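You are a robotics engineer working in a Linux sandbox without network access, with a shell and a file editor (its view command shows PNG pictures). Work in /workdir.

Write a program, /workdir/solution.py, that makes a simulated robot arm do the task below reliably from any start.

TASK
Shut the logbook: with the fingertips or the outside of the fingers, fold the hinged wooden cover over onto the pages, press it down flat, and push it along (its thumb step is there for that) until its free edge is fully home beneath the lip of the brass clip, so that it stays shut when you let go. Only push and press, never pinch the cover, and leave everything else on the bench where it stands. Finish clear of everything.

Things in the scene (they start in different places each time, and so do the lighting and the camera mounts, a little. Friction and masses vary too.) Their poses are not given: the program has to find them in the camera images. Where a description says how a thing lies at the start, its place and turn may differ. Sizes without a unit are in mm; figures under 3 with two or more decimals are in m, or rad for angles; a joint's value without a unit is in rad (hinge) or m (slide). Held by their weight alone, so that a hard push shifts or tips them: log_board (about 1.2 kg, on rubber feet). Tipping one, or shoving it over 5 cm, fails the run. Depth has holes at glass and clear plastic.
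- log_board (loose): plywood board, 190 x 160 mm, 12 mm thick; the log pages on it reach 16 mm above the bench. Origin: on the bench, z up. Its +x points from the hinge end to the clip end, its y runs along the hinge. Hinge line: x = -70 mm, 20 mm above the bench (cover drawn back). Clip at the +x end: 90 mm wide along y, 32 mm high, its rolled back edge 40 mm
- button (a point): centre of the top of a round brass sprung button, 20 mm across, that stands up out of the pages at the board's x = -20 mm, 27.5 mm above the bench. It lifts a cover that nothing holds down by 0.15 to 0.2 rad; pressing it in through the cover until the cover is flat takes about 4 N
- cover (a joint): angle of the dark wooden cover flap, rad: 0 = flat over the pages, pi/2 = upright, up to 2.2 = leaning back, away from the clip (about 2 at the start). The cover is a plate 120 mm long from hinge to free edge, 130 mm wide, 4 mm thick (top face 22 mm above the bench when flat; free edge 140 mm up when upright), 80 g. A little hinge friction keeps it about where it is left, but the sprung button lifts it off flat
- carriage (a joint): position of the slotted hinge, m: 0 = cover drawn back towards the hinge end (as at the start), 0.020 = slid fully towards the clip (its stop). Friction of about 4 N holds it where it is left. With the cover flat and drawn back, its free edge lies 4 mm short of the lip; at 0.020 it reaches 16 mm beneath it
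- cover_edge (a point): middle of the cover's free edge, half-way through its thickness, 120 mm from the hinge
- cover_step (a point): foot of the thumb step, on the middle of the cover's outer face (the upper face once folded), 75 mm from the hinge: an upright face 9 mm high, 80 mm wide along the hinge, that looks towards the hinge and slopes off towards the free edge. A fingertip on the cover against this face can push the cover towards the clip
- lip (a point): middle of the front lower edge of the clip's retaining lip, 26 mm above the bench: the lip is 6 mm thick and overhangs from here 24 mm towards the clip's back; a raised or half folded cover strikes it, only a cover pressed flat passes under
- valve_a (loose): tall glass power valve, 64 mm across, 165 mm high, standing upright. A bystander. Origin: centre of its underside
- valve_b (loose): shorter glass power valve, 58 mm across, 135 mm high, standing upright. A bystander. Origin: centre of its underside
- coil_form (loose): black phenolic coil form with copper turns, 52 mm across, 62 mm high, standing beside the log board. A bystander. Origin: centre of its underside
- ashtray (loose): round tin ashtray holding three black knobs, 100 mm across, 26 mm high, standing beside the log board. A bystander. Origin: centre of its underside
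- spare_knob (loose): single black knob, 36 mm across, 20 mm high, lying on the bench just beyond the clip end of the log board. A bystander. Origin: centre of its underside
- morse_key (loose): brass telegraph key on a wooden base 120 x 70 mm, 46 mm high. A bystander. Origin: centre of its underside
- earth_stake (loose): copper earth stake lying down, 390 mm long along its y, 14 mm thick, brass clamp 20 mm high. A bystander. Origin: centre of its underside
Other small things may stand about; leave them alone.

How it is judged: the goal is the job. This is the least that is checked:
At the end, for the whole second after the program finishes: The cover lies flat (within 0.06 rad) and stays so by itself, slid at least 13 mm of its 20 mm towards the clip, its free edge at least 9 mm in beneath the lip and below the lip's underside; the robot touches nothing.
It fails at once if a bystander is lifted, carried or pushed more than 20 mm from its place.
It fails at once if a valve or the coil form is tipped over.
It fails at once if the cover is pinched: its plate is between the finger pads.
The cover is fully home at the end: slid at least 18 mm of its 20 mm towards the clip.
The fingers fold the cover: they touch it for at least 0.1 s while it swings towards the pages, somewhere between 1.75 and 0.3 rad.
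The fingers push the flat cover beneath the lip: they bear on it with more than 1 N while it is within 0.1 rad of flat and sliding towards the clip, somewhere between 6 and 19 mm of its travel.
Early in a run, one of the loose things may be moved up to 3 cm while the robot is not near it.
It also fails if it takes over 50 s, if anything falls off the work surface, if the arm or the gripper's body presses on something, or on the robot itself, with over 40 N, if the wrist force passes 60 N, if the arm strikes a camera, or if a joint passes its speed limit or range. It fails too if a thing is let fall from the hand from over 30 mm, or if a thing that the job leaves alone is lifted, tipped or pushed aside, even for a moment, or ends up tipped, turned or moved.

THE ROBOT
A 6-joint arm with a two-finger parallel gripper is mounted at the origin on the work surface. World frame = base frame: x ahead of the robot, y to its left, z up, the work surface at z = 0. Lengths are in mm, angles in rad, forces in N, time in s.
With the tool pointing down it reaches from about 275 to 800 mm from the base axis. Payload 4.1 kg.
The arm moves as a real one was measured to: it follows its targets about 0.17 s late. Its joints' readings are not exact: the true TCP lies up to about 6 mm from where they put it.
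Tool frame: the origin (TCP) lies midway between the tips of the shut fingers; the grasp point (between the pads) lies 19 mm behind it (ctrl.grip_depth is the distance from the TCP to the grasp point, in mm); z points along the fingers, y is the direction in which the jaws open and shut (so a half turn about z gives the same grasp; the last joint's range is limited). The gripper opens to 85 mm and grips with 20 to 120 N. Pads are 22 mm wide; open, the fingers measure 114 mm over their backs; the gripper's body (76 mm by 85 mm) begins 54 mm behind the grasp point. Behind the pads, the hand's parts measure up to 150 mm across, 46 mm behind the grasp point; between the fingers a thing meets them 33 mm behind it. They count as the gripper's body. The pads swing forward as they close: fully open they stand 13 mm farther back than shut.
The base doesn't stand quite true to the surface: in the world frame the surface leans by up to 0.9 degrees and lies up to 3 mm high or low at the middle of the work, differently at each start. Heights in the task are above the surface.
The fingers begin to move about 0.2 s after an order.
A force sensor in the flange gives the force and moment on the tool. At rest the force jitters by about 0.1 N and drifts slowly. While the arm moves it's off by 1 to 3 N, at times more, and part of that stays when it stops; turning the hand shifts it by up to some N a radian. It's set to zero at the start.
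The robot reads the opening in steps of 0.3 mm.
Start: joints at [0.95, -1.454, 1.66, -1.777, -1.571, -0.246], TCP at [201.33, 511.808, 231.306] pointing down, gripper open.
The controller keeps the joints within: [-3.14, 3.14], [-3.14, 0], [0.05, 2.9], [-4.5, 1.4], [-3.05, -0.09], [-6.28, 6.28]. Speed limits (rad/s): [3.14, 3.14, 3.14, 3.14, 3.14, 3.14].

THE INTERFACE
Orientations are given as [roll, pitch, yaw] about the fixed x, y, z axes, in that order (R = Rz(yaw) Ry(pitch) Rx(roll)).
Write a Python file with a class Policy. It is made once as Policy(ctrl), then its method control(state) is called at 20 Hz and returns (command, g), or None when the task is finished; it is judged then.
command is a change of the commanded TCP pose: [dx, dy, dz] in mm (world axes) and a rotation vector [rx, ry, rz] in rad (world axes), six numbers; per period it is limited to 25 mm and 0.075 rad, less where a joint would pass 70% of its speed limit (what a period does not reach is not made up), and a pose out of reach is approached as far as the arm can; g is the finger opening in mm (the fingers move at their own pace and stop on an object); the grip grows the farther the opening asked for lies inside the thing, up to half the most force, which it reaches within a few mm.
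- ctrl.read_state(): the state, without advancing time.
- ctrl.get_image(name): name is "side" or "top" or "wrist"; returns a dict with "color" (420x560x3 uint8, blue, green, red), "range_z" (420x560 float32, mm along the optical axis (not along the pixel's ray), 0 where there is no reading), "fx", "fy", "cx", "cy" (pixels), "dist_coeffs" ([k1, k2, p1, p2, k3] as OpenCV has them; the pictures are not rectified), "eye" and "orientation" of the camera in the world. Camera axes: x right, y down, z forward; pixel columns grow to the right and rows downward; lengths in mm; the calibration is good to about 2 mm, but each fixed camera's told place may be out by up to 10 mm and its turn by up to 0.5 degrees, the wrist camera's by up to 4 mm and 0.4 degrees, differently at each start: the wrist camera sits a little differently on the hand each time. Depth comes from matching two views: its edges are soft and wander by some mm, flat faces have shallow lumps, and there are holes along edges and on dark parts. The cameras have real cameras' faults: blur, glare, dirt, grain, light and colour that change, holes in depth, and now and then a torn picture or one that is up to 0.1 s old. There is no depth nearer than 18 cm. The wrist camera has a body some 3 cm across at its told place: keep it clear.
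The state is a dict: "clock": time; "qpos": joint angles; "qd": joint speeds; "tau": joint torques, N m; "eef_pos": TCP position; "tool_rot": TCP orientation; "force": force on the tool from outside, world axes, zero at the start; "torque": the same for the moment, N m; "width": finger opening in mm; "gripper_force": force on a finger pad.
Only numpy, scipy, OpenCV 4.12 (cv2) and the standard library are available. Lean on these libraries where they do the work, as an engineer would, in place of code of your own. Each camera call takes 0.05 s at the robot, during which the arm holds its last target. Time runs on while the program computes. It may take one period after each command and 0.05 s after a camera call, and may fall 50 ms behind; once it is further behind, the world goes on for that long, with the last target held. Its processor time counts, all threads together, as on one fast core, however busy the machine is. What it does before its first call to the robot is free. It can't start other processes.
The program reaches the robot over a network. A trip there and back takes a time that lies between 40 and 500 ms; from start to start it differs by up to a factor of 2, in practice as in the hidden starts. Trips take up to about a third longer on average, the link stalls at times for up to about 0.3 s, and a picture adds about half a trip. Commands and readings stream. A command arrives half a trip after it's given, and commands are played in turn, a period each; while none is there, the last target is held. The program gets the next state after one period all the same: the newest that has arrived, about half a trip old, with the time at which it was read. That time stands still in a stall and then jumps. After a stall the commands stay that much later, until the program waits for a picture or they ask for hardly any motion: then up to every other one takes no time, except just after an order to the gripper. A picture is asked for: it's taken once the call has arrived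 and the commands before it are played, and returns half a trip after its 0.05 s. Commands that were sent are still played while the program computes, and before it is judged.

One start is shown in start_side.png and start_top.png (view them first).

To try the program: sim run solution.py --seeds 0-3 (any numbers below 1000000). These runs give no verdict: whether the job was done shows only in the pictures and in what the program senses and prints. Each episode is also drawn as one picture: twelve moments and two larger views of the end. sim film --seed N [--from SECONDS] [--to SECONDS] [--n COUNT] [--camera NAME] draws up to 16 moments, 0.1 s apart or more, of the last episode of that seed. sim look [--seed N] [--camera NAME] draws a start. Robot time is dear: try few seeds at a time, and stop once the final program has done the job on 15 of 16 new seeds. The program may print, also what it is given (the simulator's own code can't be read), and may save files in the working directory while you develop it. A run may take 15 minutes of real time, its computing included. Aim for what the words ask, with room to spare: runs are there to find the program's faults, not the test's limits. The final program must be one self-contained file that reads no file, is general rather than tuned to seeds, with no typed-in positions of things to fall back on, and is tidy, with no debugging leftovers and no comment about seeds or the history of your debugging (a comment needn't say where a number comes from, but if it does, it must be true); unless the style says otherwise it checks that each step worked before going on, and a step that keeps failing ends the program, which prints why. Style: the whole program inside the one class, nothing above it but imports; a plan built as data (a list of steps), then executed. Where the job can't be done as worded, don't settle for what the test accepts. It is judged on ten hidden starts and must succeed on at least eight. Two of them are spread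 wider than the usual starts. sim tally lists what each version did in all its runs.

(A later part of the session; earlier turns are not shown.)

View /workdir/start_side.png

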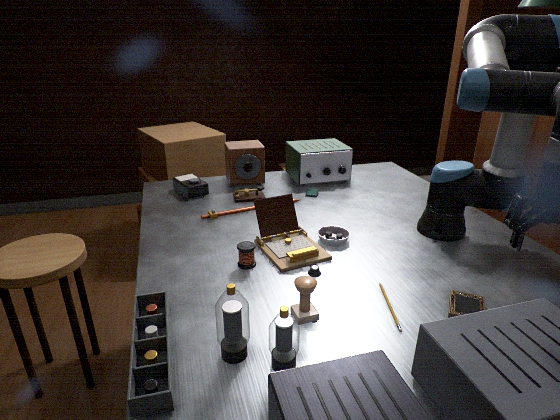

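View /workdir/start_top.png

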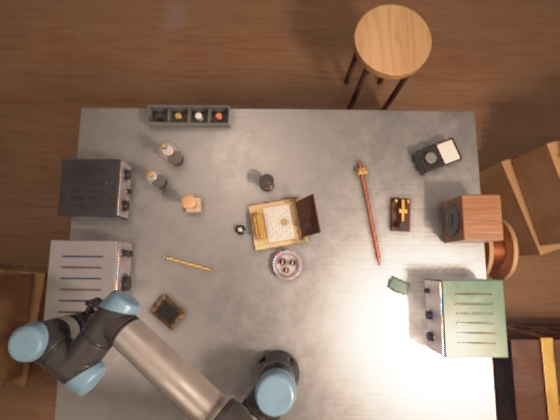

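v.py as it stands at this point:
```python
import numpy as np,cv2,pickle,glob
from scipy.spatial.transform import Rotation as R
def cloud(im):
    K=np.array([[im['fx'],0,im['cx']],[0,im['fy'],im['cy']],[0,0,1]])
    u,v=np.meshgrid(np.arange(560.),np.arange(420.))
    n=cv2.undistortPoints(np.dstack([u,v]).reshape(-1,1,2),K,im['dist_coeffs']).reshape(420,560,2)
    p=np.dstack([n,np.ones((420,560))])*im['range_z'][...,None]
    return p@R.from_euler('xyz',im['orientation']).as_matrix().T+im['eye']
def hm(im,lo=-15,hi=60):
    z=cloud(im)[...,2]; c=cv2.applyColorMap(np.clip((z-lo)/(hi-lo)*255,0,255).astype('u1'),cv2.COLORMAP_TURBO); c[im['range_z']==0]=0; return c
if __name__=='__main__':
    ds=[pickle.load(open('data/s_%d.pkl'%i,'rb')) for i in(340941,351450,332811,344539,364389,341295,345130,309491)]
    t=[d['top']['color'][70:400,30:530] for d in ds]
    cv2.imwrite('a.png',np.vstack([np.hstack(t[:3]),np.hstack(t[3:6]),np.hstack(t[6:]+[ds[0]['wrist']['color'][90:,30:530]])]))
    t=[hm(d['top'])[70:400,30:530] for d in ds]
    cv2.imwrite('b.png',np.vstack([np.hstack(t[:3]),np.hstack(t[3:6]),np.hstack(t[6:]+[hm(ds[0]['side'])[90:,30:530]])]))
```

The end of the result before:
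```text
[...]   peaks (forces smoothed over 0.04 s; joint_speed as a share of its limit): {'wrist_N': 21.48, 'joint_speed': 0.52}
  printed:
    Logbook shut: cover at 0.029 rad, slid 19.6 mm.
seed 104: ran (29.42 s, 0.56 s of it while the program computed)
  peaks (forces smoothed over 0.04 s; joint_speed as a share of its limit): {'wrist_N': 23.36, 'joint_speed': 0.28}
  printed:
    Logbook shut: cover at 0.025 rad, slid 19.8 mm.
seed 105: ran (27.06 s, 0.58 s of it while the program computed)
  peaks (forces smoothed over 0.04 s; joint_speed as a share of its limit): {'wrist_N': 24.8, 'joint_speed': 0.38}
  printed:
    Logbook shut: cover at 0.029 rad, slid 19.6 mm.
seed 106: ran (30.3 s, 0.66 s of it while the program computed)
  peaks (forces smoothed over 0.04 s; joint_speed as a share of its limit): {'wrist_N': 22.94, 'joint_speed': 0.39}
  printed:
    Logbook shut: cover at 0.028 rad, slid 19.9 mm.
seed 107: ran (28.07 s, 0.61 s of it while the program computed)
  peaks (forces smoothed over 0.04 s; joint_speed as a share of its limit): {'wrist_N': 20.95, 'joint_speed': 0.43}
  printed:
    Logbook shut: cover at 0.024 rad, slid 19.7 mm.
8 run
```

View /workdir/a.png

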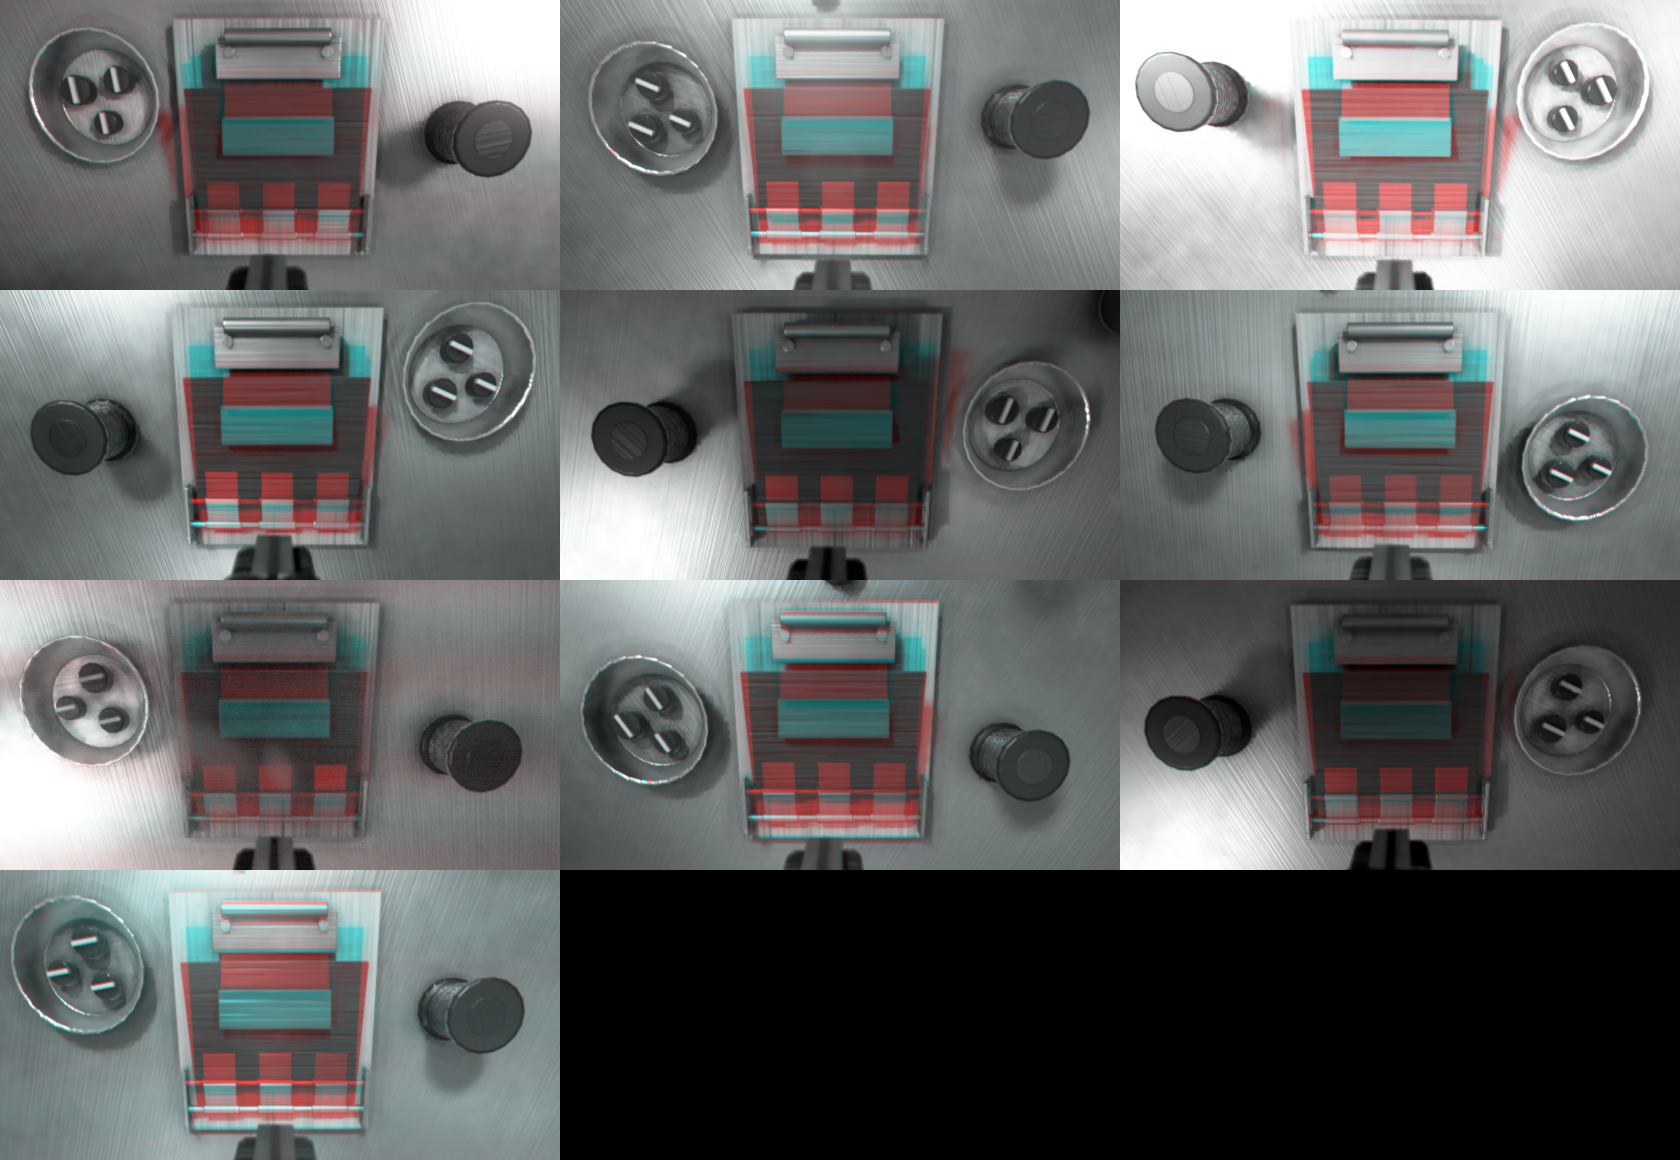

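```bash
cd /workdir; sim run solution.py --seeds 108-115 | grep -v drawn; python3 - <<'E'
from v import *
t=[cv2.resize(cv2.imread(glob.glob('pics/film_*_%d.png'%s)[0])[675:],None,fx=.55,fy=.55,interpolation=cv2.INTER_AREA) for s in range(100,116)]
t+=[t[0]*0]*2
cv2.imwrite('a.png',np.vstack([np.hstack(t[i:i+3]) for i in range(0,18,3)]))
E
sim film --seed 110 --from 4 --to 11 --n 12 --camera side | tee o.txt; cp $(grep -o '/workdir/[^ ]*png' o.txt|head -1) b.png; sim tally
```

View /workdir/a.png

View /workdir/b.png

```text
seed 108: ran (29.09 s, 0.82 s of it while the program computed)
  peaks (forces smoothed over 0.04 s; joint_speed as a share of its limit): {'wrist_N': 22.93, 'joint_speed': 0.38}
  printed:
    Logbook shut: cover at 0.024 rad, slid 18.6 mm.
seed 109: ran (28.87 s, 0.73 s of it while the program computed)
  peaks (forces smoothed over 0.04 s; joint_speed as a share of its limit): {'wrist_N': 24.1, 'joint_speed': 0.3}
  printed:
    Logbook shut: cover at 0.029 rad, slid 19.5 mm.
seed 110: ran (29.69 s, 0.82 s of it while the program computed)
  peaks (forces smoothed over 0.04 s; joint_speed as a share of its limit): {'wrist_N': 24.84, 'joint_speed': 0.37}
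  printed:
    Logbook shut: cover at 0.024 rad, slid 19.1 mm.
seed 111: ran (30.02 s, 0.82 s of it while the program computed)
  peaks (forces smoothed over 0.04 s; joint_speed as a share of its limit): {'wrist_N': 21.67, 'joint_speed': 0.45}
  printed:
    Logbook shut: cover at 0.027 rad, slid 19.7 mm.
seed 112: ran (27.89 s, 0.73 s of it while the program computed)
  peaks (forces smoothed over 0.04 s; joint_speed as a share of its limit): {'wrist_N': 23.41, 'joint_speed': 0.28}
  printed:
    Logbook shut: cover at 0.002 rad, slid 19.7 mm.
seed 113: ran (28.52 s, 0.72 s of it while the program computed)
  peaks (forces smoothed over 0.04 s; joint_speed as a share of its limit): {'wrist_N': 23.27, 'joint_speed': 0.36}
  printed:
    Logbook shut: cover at 0.025 rad, slid 19.2 mm.
seed 114: ran (28.13 s, 0.72 s of it while the program computed)
  peaks (forces smoothed over 0.04 s; joint_speed as a share of its limit): {'wrist_N': 21.59, 'joint_speed': 0.48}
  printed:
    Logbook shut: cover at 0.024 rad, slid 18.7 mm.
seed 115: ran (26.58 s, 0.79 s of it while the program computed)
  peaks (forces smoothed over 0.04 s; joint_speed as a share of its limit): {'wrist_N': 21.11, 'joint_speed': 0.48}
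  printed:
    Logbook shut: cover at 0.026 rad, slid 19.4 mm.
8 run
picture: /workdir/pics/part_0_110.png
version 1, probe.py: 8 runs, on seeds 0-7; peak wrist force 0 N, highest fall 0 mm, largest shift of a thing to be left alone 0 mm
version 2, probe2.py: 4 runs, on seeds 0-3; peak wrist force 1 N, highest fall 0 mm, largest shift of a thing to be left alone 0 mm
version 3, dev.py: 1 runs, on seeds 0; peak wrist force 19 N, highest fall 0 mm, largest shift of a thing to be left alone 0 mm
version 4, dev.py: 4 runs, on seeds 0-3; peak wrist force 24 N, highest fall 0 mm, largest shift of a thing to be left alone 0 mm
version 5, fault.py: 1 runs, on seeds 4; peak wrist force 25 N, highest fall 0 mm, largest shift of a thing to be left alone 0 mm
version 6, dev.py: 5 runs, on seeds 5-9; peak wrist force 25 N, highest fall 0 mm, largest shift of a thing to be left alone 0 mm
version 7, solution.py as it stands: 16 runs, on seeds 100-115; peak wrist force 27 N, highest fall 0 mm, largest shift of a thing to be left alone 0 mm
```

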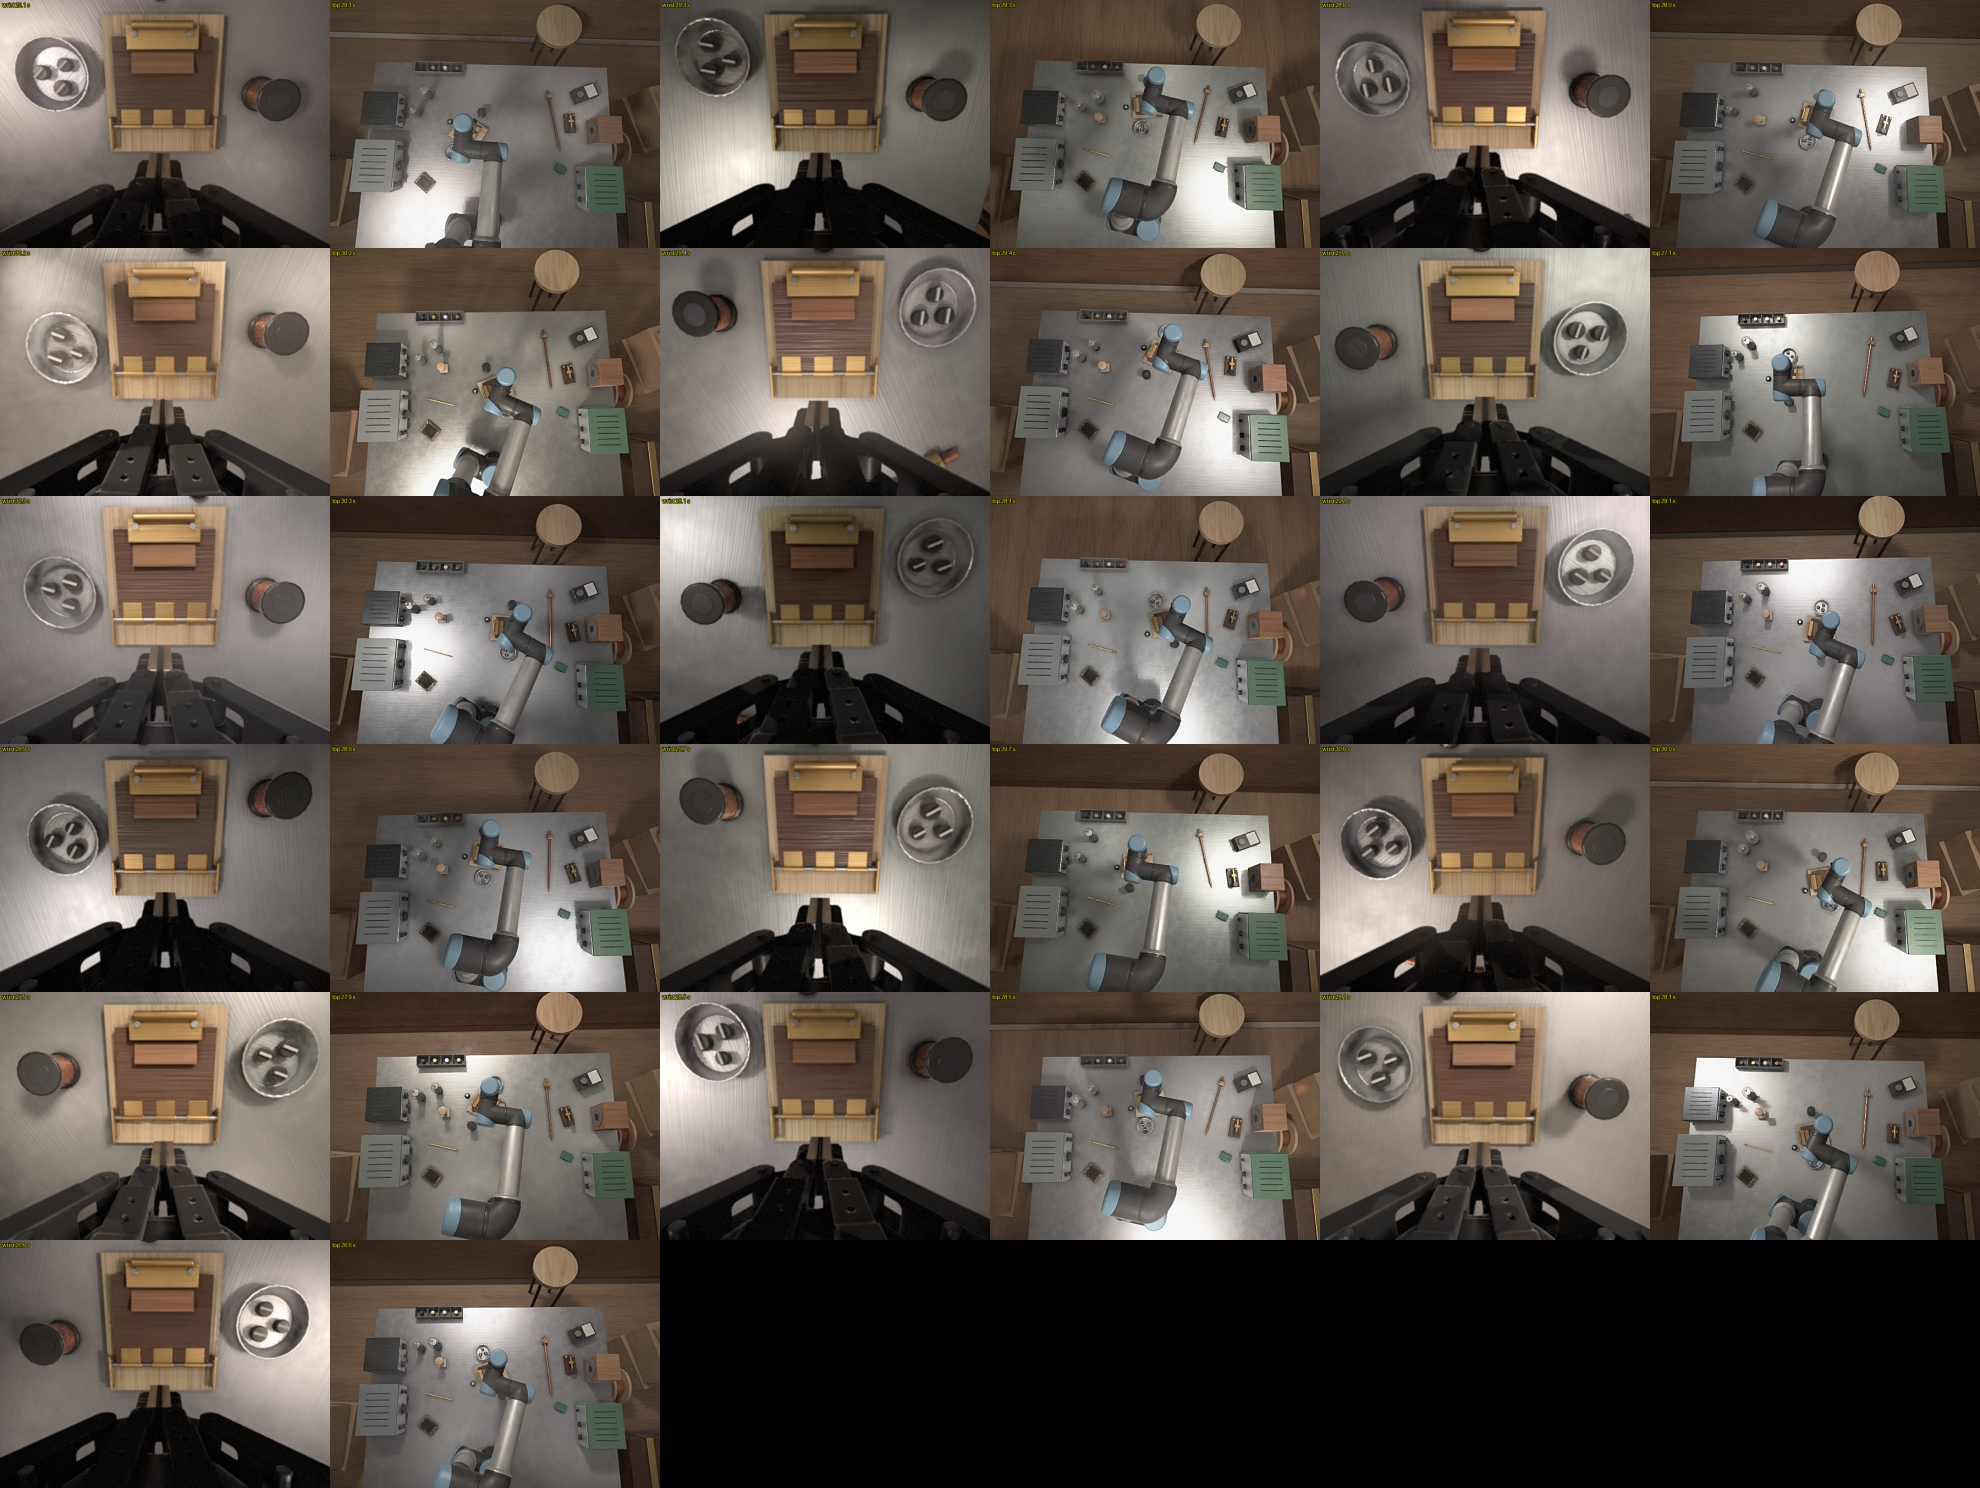

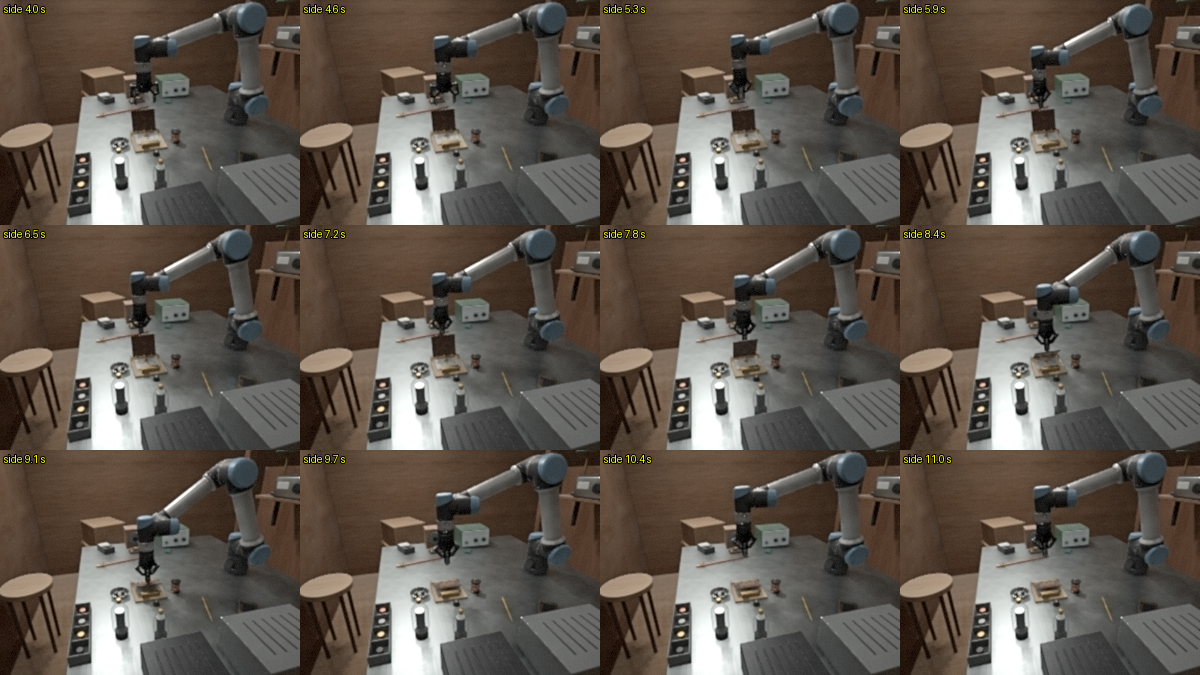

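```bash
cd /workdir; python3 - <<'E'
from v import *
t=[]
for s in(101,106,108,114):
    I=cv2.imread(glob.glob('pics/film_*_%d.png'%s)[0])[675:975,170:420]
    t.append(cv2.resize(I,None,fx=2,fy=2,interpolation=cv2.INTER_CUBIC))
cv2.imwrite('a.png',np.hstack(t))
E
sim film --seed 110 --from 7.1 --to 8.6 --n 16 --camera wrist | tee o.txt; cp $(grep -o '/workdir/[^ ]*png' o.txt|head -1) b.png; sed -n 1,190p solution.py
```

View /workdir/a.png

View /workdir/b.png

```text
picture: /workdir/pics/part_1_110.png
import cv2
import numpy as np
from scipy.ndimage import gaussian_filter1d
from scipy.optimize import least_squares
from scipy.spatial.transform import Rotation
from scipy.special import expit


class Policy:
    """Shuts the logbook with the shut fingers: fold, press flat, push home, let go.

    Lengths are in mm, angles in rad, forces in N. Board coordinates have x from the
    hinge to the clip, y along the hinge and z up from the bench. The hand points down
    with its x along the board's x, so that it pushes with the edges of both pads.
    """

    class StepFailed(Exception):
        """A step's check did not hold; the message says why."""

    # Robot and schedule
    PERIOD = 0.05
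    OPEN, SHUT = 85.0, 0.0
    PAD_HALF_WIDTH = 11.0
    TRIES = 3
    DEADLINE = 46.0

    # Logbook
    HINGE_X, HINGE_Z = -70.0, 20.0
    COVER_LENGTH, COVER_TOP = 120.0, 22.0
    STEP_RADIUS, STEP_HEIGHT = 75.0, 9.0
    LIP_X = 54.0
    TRAVEL = 20.0

    # Where the fingertips go
    FAR_VIEW, NEAR_VIEW = (-30.0, 0.0, 240.0), (-30.0, 0.0, 180.0)
    FOLD_RADIUS, FOLD_END = 104.0, 0.33
    STEP_GAP = 9.0

    # Forces
    FLAT_FORCE = 9.0    # well over the button's spring: the cover is down
    HOLD_FORCE = 20.0   # also keeps the board's feet from slipping during the push
    SLIDE_FORCE = 3.5   # less than sliding the cover takes
    JAM_FORCE = 12.0    # more than sliding the cover takes
    BUMP_FORCE = 20.0   # a change this large in a free move is a collision

    def __init__(self, ctrl):
        self.ctrl = ctrl
        self.state = ctrl.read_state()
        self.fresh = True
        self.target = np.array(self.state["eef_pos"], float)
        self.yaw = float(self.state["tool_rot"][2])
        self.opening = self.OPEN
        self.force_zero = np.zeros(3)
        self.pose = self.origin = self.axes = None  # the board: (x, y, yaw), and its frame
        self.angle = self.slide = None              # the cover, as last seen
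        self.flat_z = None                          # fingertip height on the flat cover, as felt
        self.runner = self.execute(self.build_plan())

    def control(self, state):
        self.fresh = state["clock"] > self.state["clock"]
        self.state = state
        return next(self.runner, None)

    # ------------------------------------------------------------------ plan

    def build_plan(self):
        """Each step's action checks its own result; "redo" is where to resume if it fails."""
        return [
            dict(name="find board", action=self.find_board, fingers=self.OPEN, redo="find board"),
            dict(name="measure board", action=self.inspect, fingers=self.OPEN, redo="measure board"),
            dict(name="fold cover", action=self.fold_cover, fingers=self.SHUT, redo="measure board"),
            dict(name="check folded", action=self.check_folded, fingers=self.SHUT, redo="measure board"),
            dict(name="press flat", action=self.press_flat, fingers=self.SHUT, redo="check folded"),
            dict(name="meet thumb step", action=self.meet_thumb_step, fingers=self.SHUT, redo="check folded"),
            dict(name="push home", action=self.push_home, fingers=self.SHUT, redo="check folded"),
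            dict(name="check shut", action=self.check_shut, fingers=self.SHUT, redo="check folded"),
        ]

    def execute(self, plan):
        names = [step["name"] for step in plan]
        failures = [0] * len(plan)
        index = 0
        while index < len(plan):
            self.opening = plan[index]["fingers"]
            try:
                yield from plan[index]["action"]()
                index += 1
            except self.StepFailed as reason:
                print(f"'{names[index]}' failed: {reason}")
                failures[index] += 1
                yield from self.rise()
                if failures[index] >= self.TRIES or self.state["clock"] > self.DEADLINE:
                    print(f"Giving up: no tries or no time left for '{names[index]}'.")
                    return
                index = names.index(plan[index]["redo"])
        print(f"Logbook shut: cover at {self.angle:.3f} rad, slid {self.slide:.1f} mm.")

    def require(self, condition, reason):
        if not condition:
            raise self.StepFailed(reason)

    # ----------------------------------------------------------------- steps

    def find_board(self):
        """Searches the bench with the top camera and confirms the find with the wrist camera."""
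        points = self.cloud("top")
        centre, reach = np.array([520.0, 0.0]), np.array([420.0, 800.0])
        bench = self.fit_bench(points[(abs(points[:, :2] - centre) < reach).all(axis=1)])
        yaws = np.radians(np.arange(-180, 180, 6))
        self.set_board(self.search_board(points, bench, centre, reach, yaws, is_open=True), bench)
        yield from self.move(self.FAR_VIEW, 280)
        yield from self.settle()
        self.read_logbook()

    def inspect(self):
        """Measures board and cover from above, until two pictures in a row agree."""
        yield from self.rise()
        yield from self.move(self.NEAR_VIEW, 200)
        yield from self.settle()
        previous, reason = None, "the pictures of the logbook disagree"
        for _ in range(6):
            try:
                reading = self.read_logbook()
            except self.StepFailed as failure:
                reason = str(failure)
                continue
            if previous is not None and (abs(reading - previous) < (2, 2, 0.03, 1)).all():
                self.angle, self.slide = (reading + previous)[2:] / 2
                return
            previous = reading
        raise self.StepFailed(reason)

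    def fold_cover(self):
        """Comes down behind the cover and sweeps it round the hinge, down to the button."""
        if self.angle < self.FOLD_END:
            return
        angles = np.linspace(self.angle, self.FOLD_END, 40)
        arc = np.array([self.cover_point(a, self.FOLD_RADIUS) for a in angles]) - (self.PAD_HALF_WIDTH, 0, 0)
        behind = self.cover_point(self.angle, self.COVER_LENGTH, 30) - (self.PAD_HALF_WIDTH, 0, 0)
        yield from self.move((behind[0], 0, self.NEAR_VIEW[2]), 180)
        yield from self.move((behind[0], 0, max(behind[2] - 5, arc[0, 2])), 120)
        yield from self.settle()
        self.require(self.state["width"] < 2, "the fingers did not shut")
        yield from self.move(arc, 70)

    def check_folded(self):
        yield from self.inspect()
        self.require(self.angle < 0.45, f"the cover still stands at {self.angle:.2f} rad")

    def press_flat(self):
        """Presses the cover down just behind its thumb step until it bears firmly."""
        x = self.HINGE_X + self.STEP_RADIUS + self.slide - self.STEP_GAP - self.PAD_HALF_WIDTH
        step_top = self.cover_point(self.angle, self.STEP_RADIUS, self.STEP_HEIGHT)
        clear_x = step_top[0] + self.slide - self.STEP_GAP / 2 - self.PAD_HALF_WIDTH
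        yield from self.move((min(x, clear_x), 0, step_top[2] + 3), 150)
        yield from self.settle()
        forces = []
        for _ in range(4):
            yield self.command(self.target)
            forces.append(self.state["force"])
        self.force_zero = np.mean(forces, axis=0)
        yield from self.move((x, 0, self.COVER_TOP + 7), 30)
        while self.load()[2] < self.FLAT_FORCE:
            self.require(self.fingertip()[2] > self.COVER_TOP - 10, "no cover felt beneath the fingertips")
            yield self.creep(0, -4)
        self.flat_z = self.fingertip()[2]
        self.require(self.flat_z < self.COVER_TOP + 7, "the cover stopped short of flat")

    def meet_thumb_step(self):
        """Eases off so that the pads can slip up to the thumb step, then bears down again."""
        x, y, _ = self.to_board(self.target)
        yield self.command(self.to_world((x, y, self.flat_z + 0.9)))
        yield from self.wait(0.3)
        yield from self.advance(self.STEP_GAP + 8, speed=5, jump=1.2)
        yield from self.wait(0.2)
        x, y, _ = self.to_board(self.target)
        yield from self.glide(self.to_world((x, y, self.flat_z - 1.8)), 6)
        yield from self.wait(0.4)
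        while self.load()[2] < self.FLAT_FORCE:
            self.require(self.fingertip()[2] > self.flat_z - 3, "the fingertips lost the cover")
            yield self.creep(0, -2)

    def push_home(self):
        """Holds the cover down and pushes until its stop is felt or its travel is used up."""
        start = self.fingertip()[0]
        remaining = max(self.TRAVEL - self.slide, 0)
        yield from self.advance(remaining + 2, speed=4, jump=3.0, press=self.HOLD_FORCE)
        moved = self.fingertip()[0] - start
        self.require(moved > remaining - 14, f"the cover jammed after {moved:.1f} mm")
```

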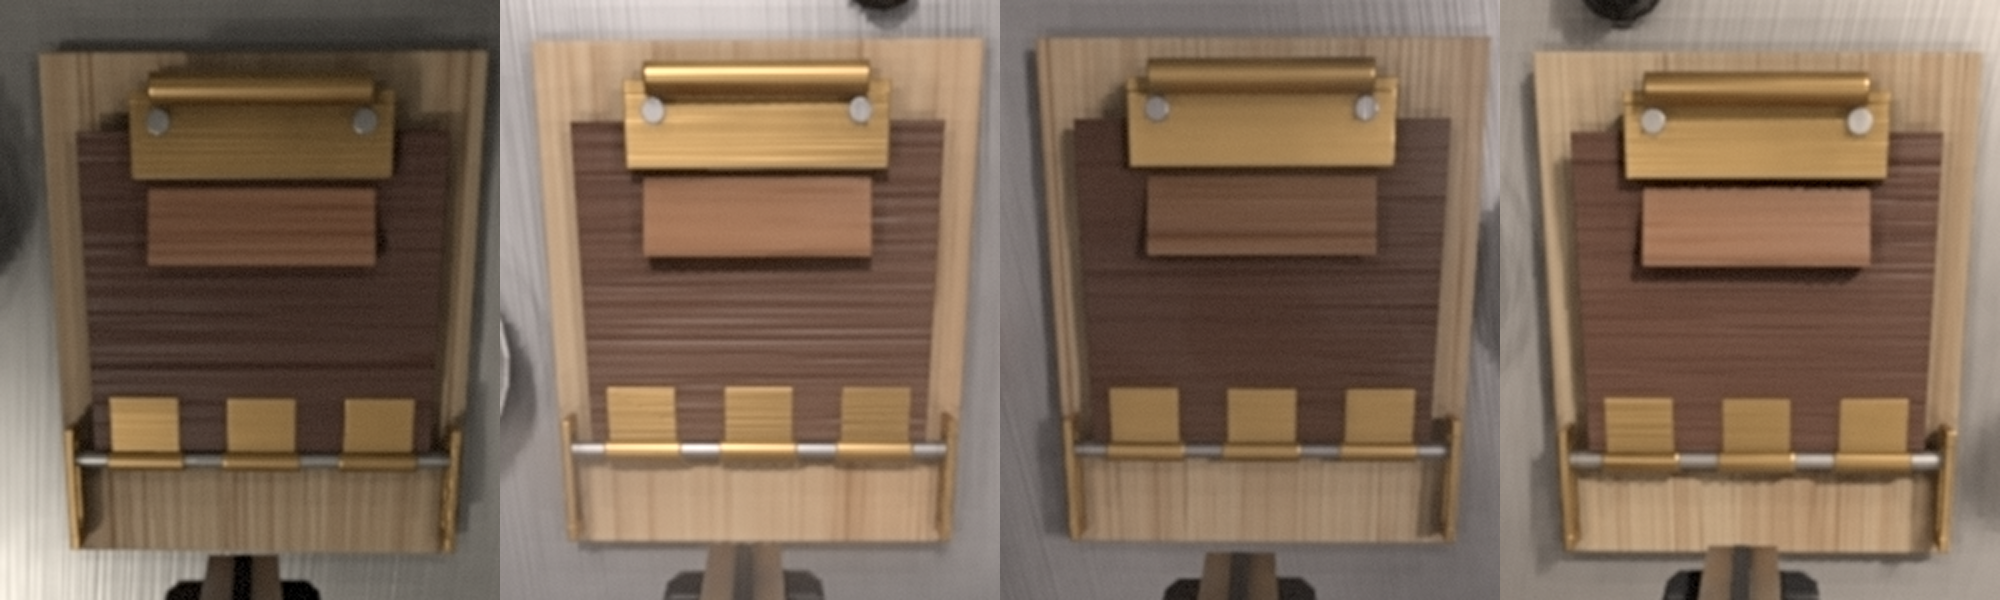

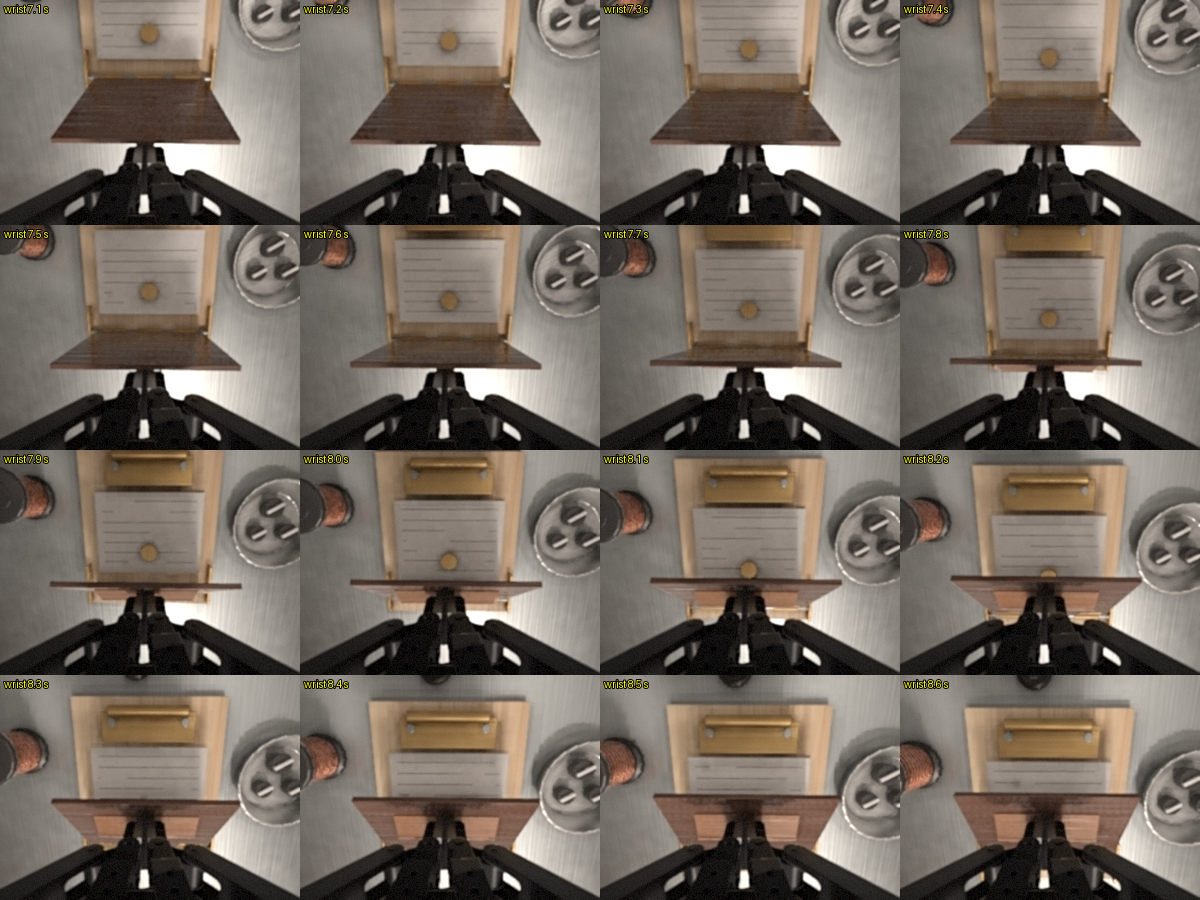

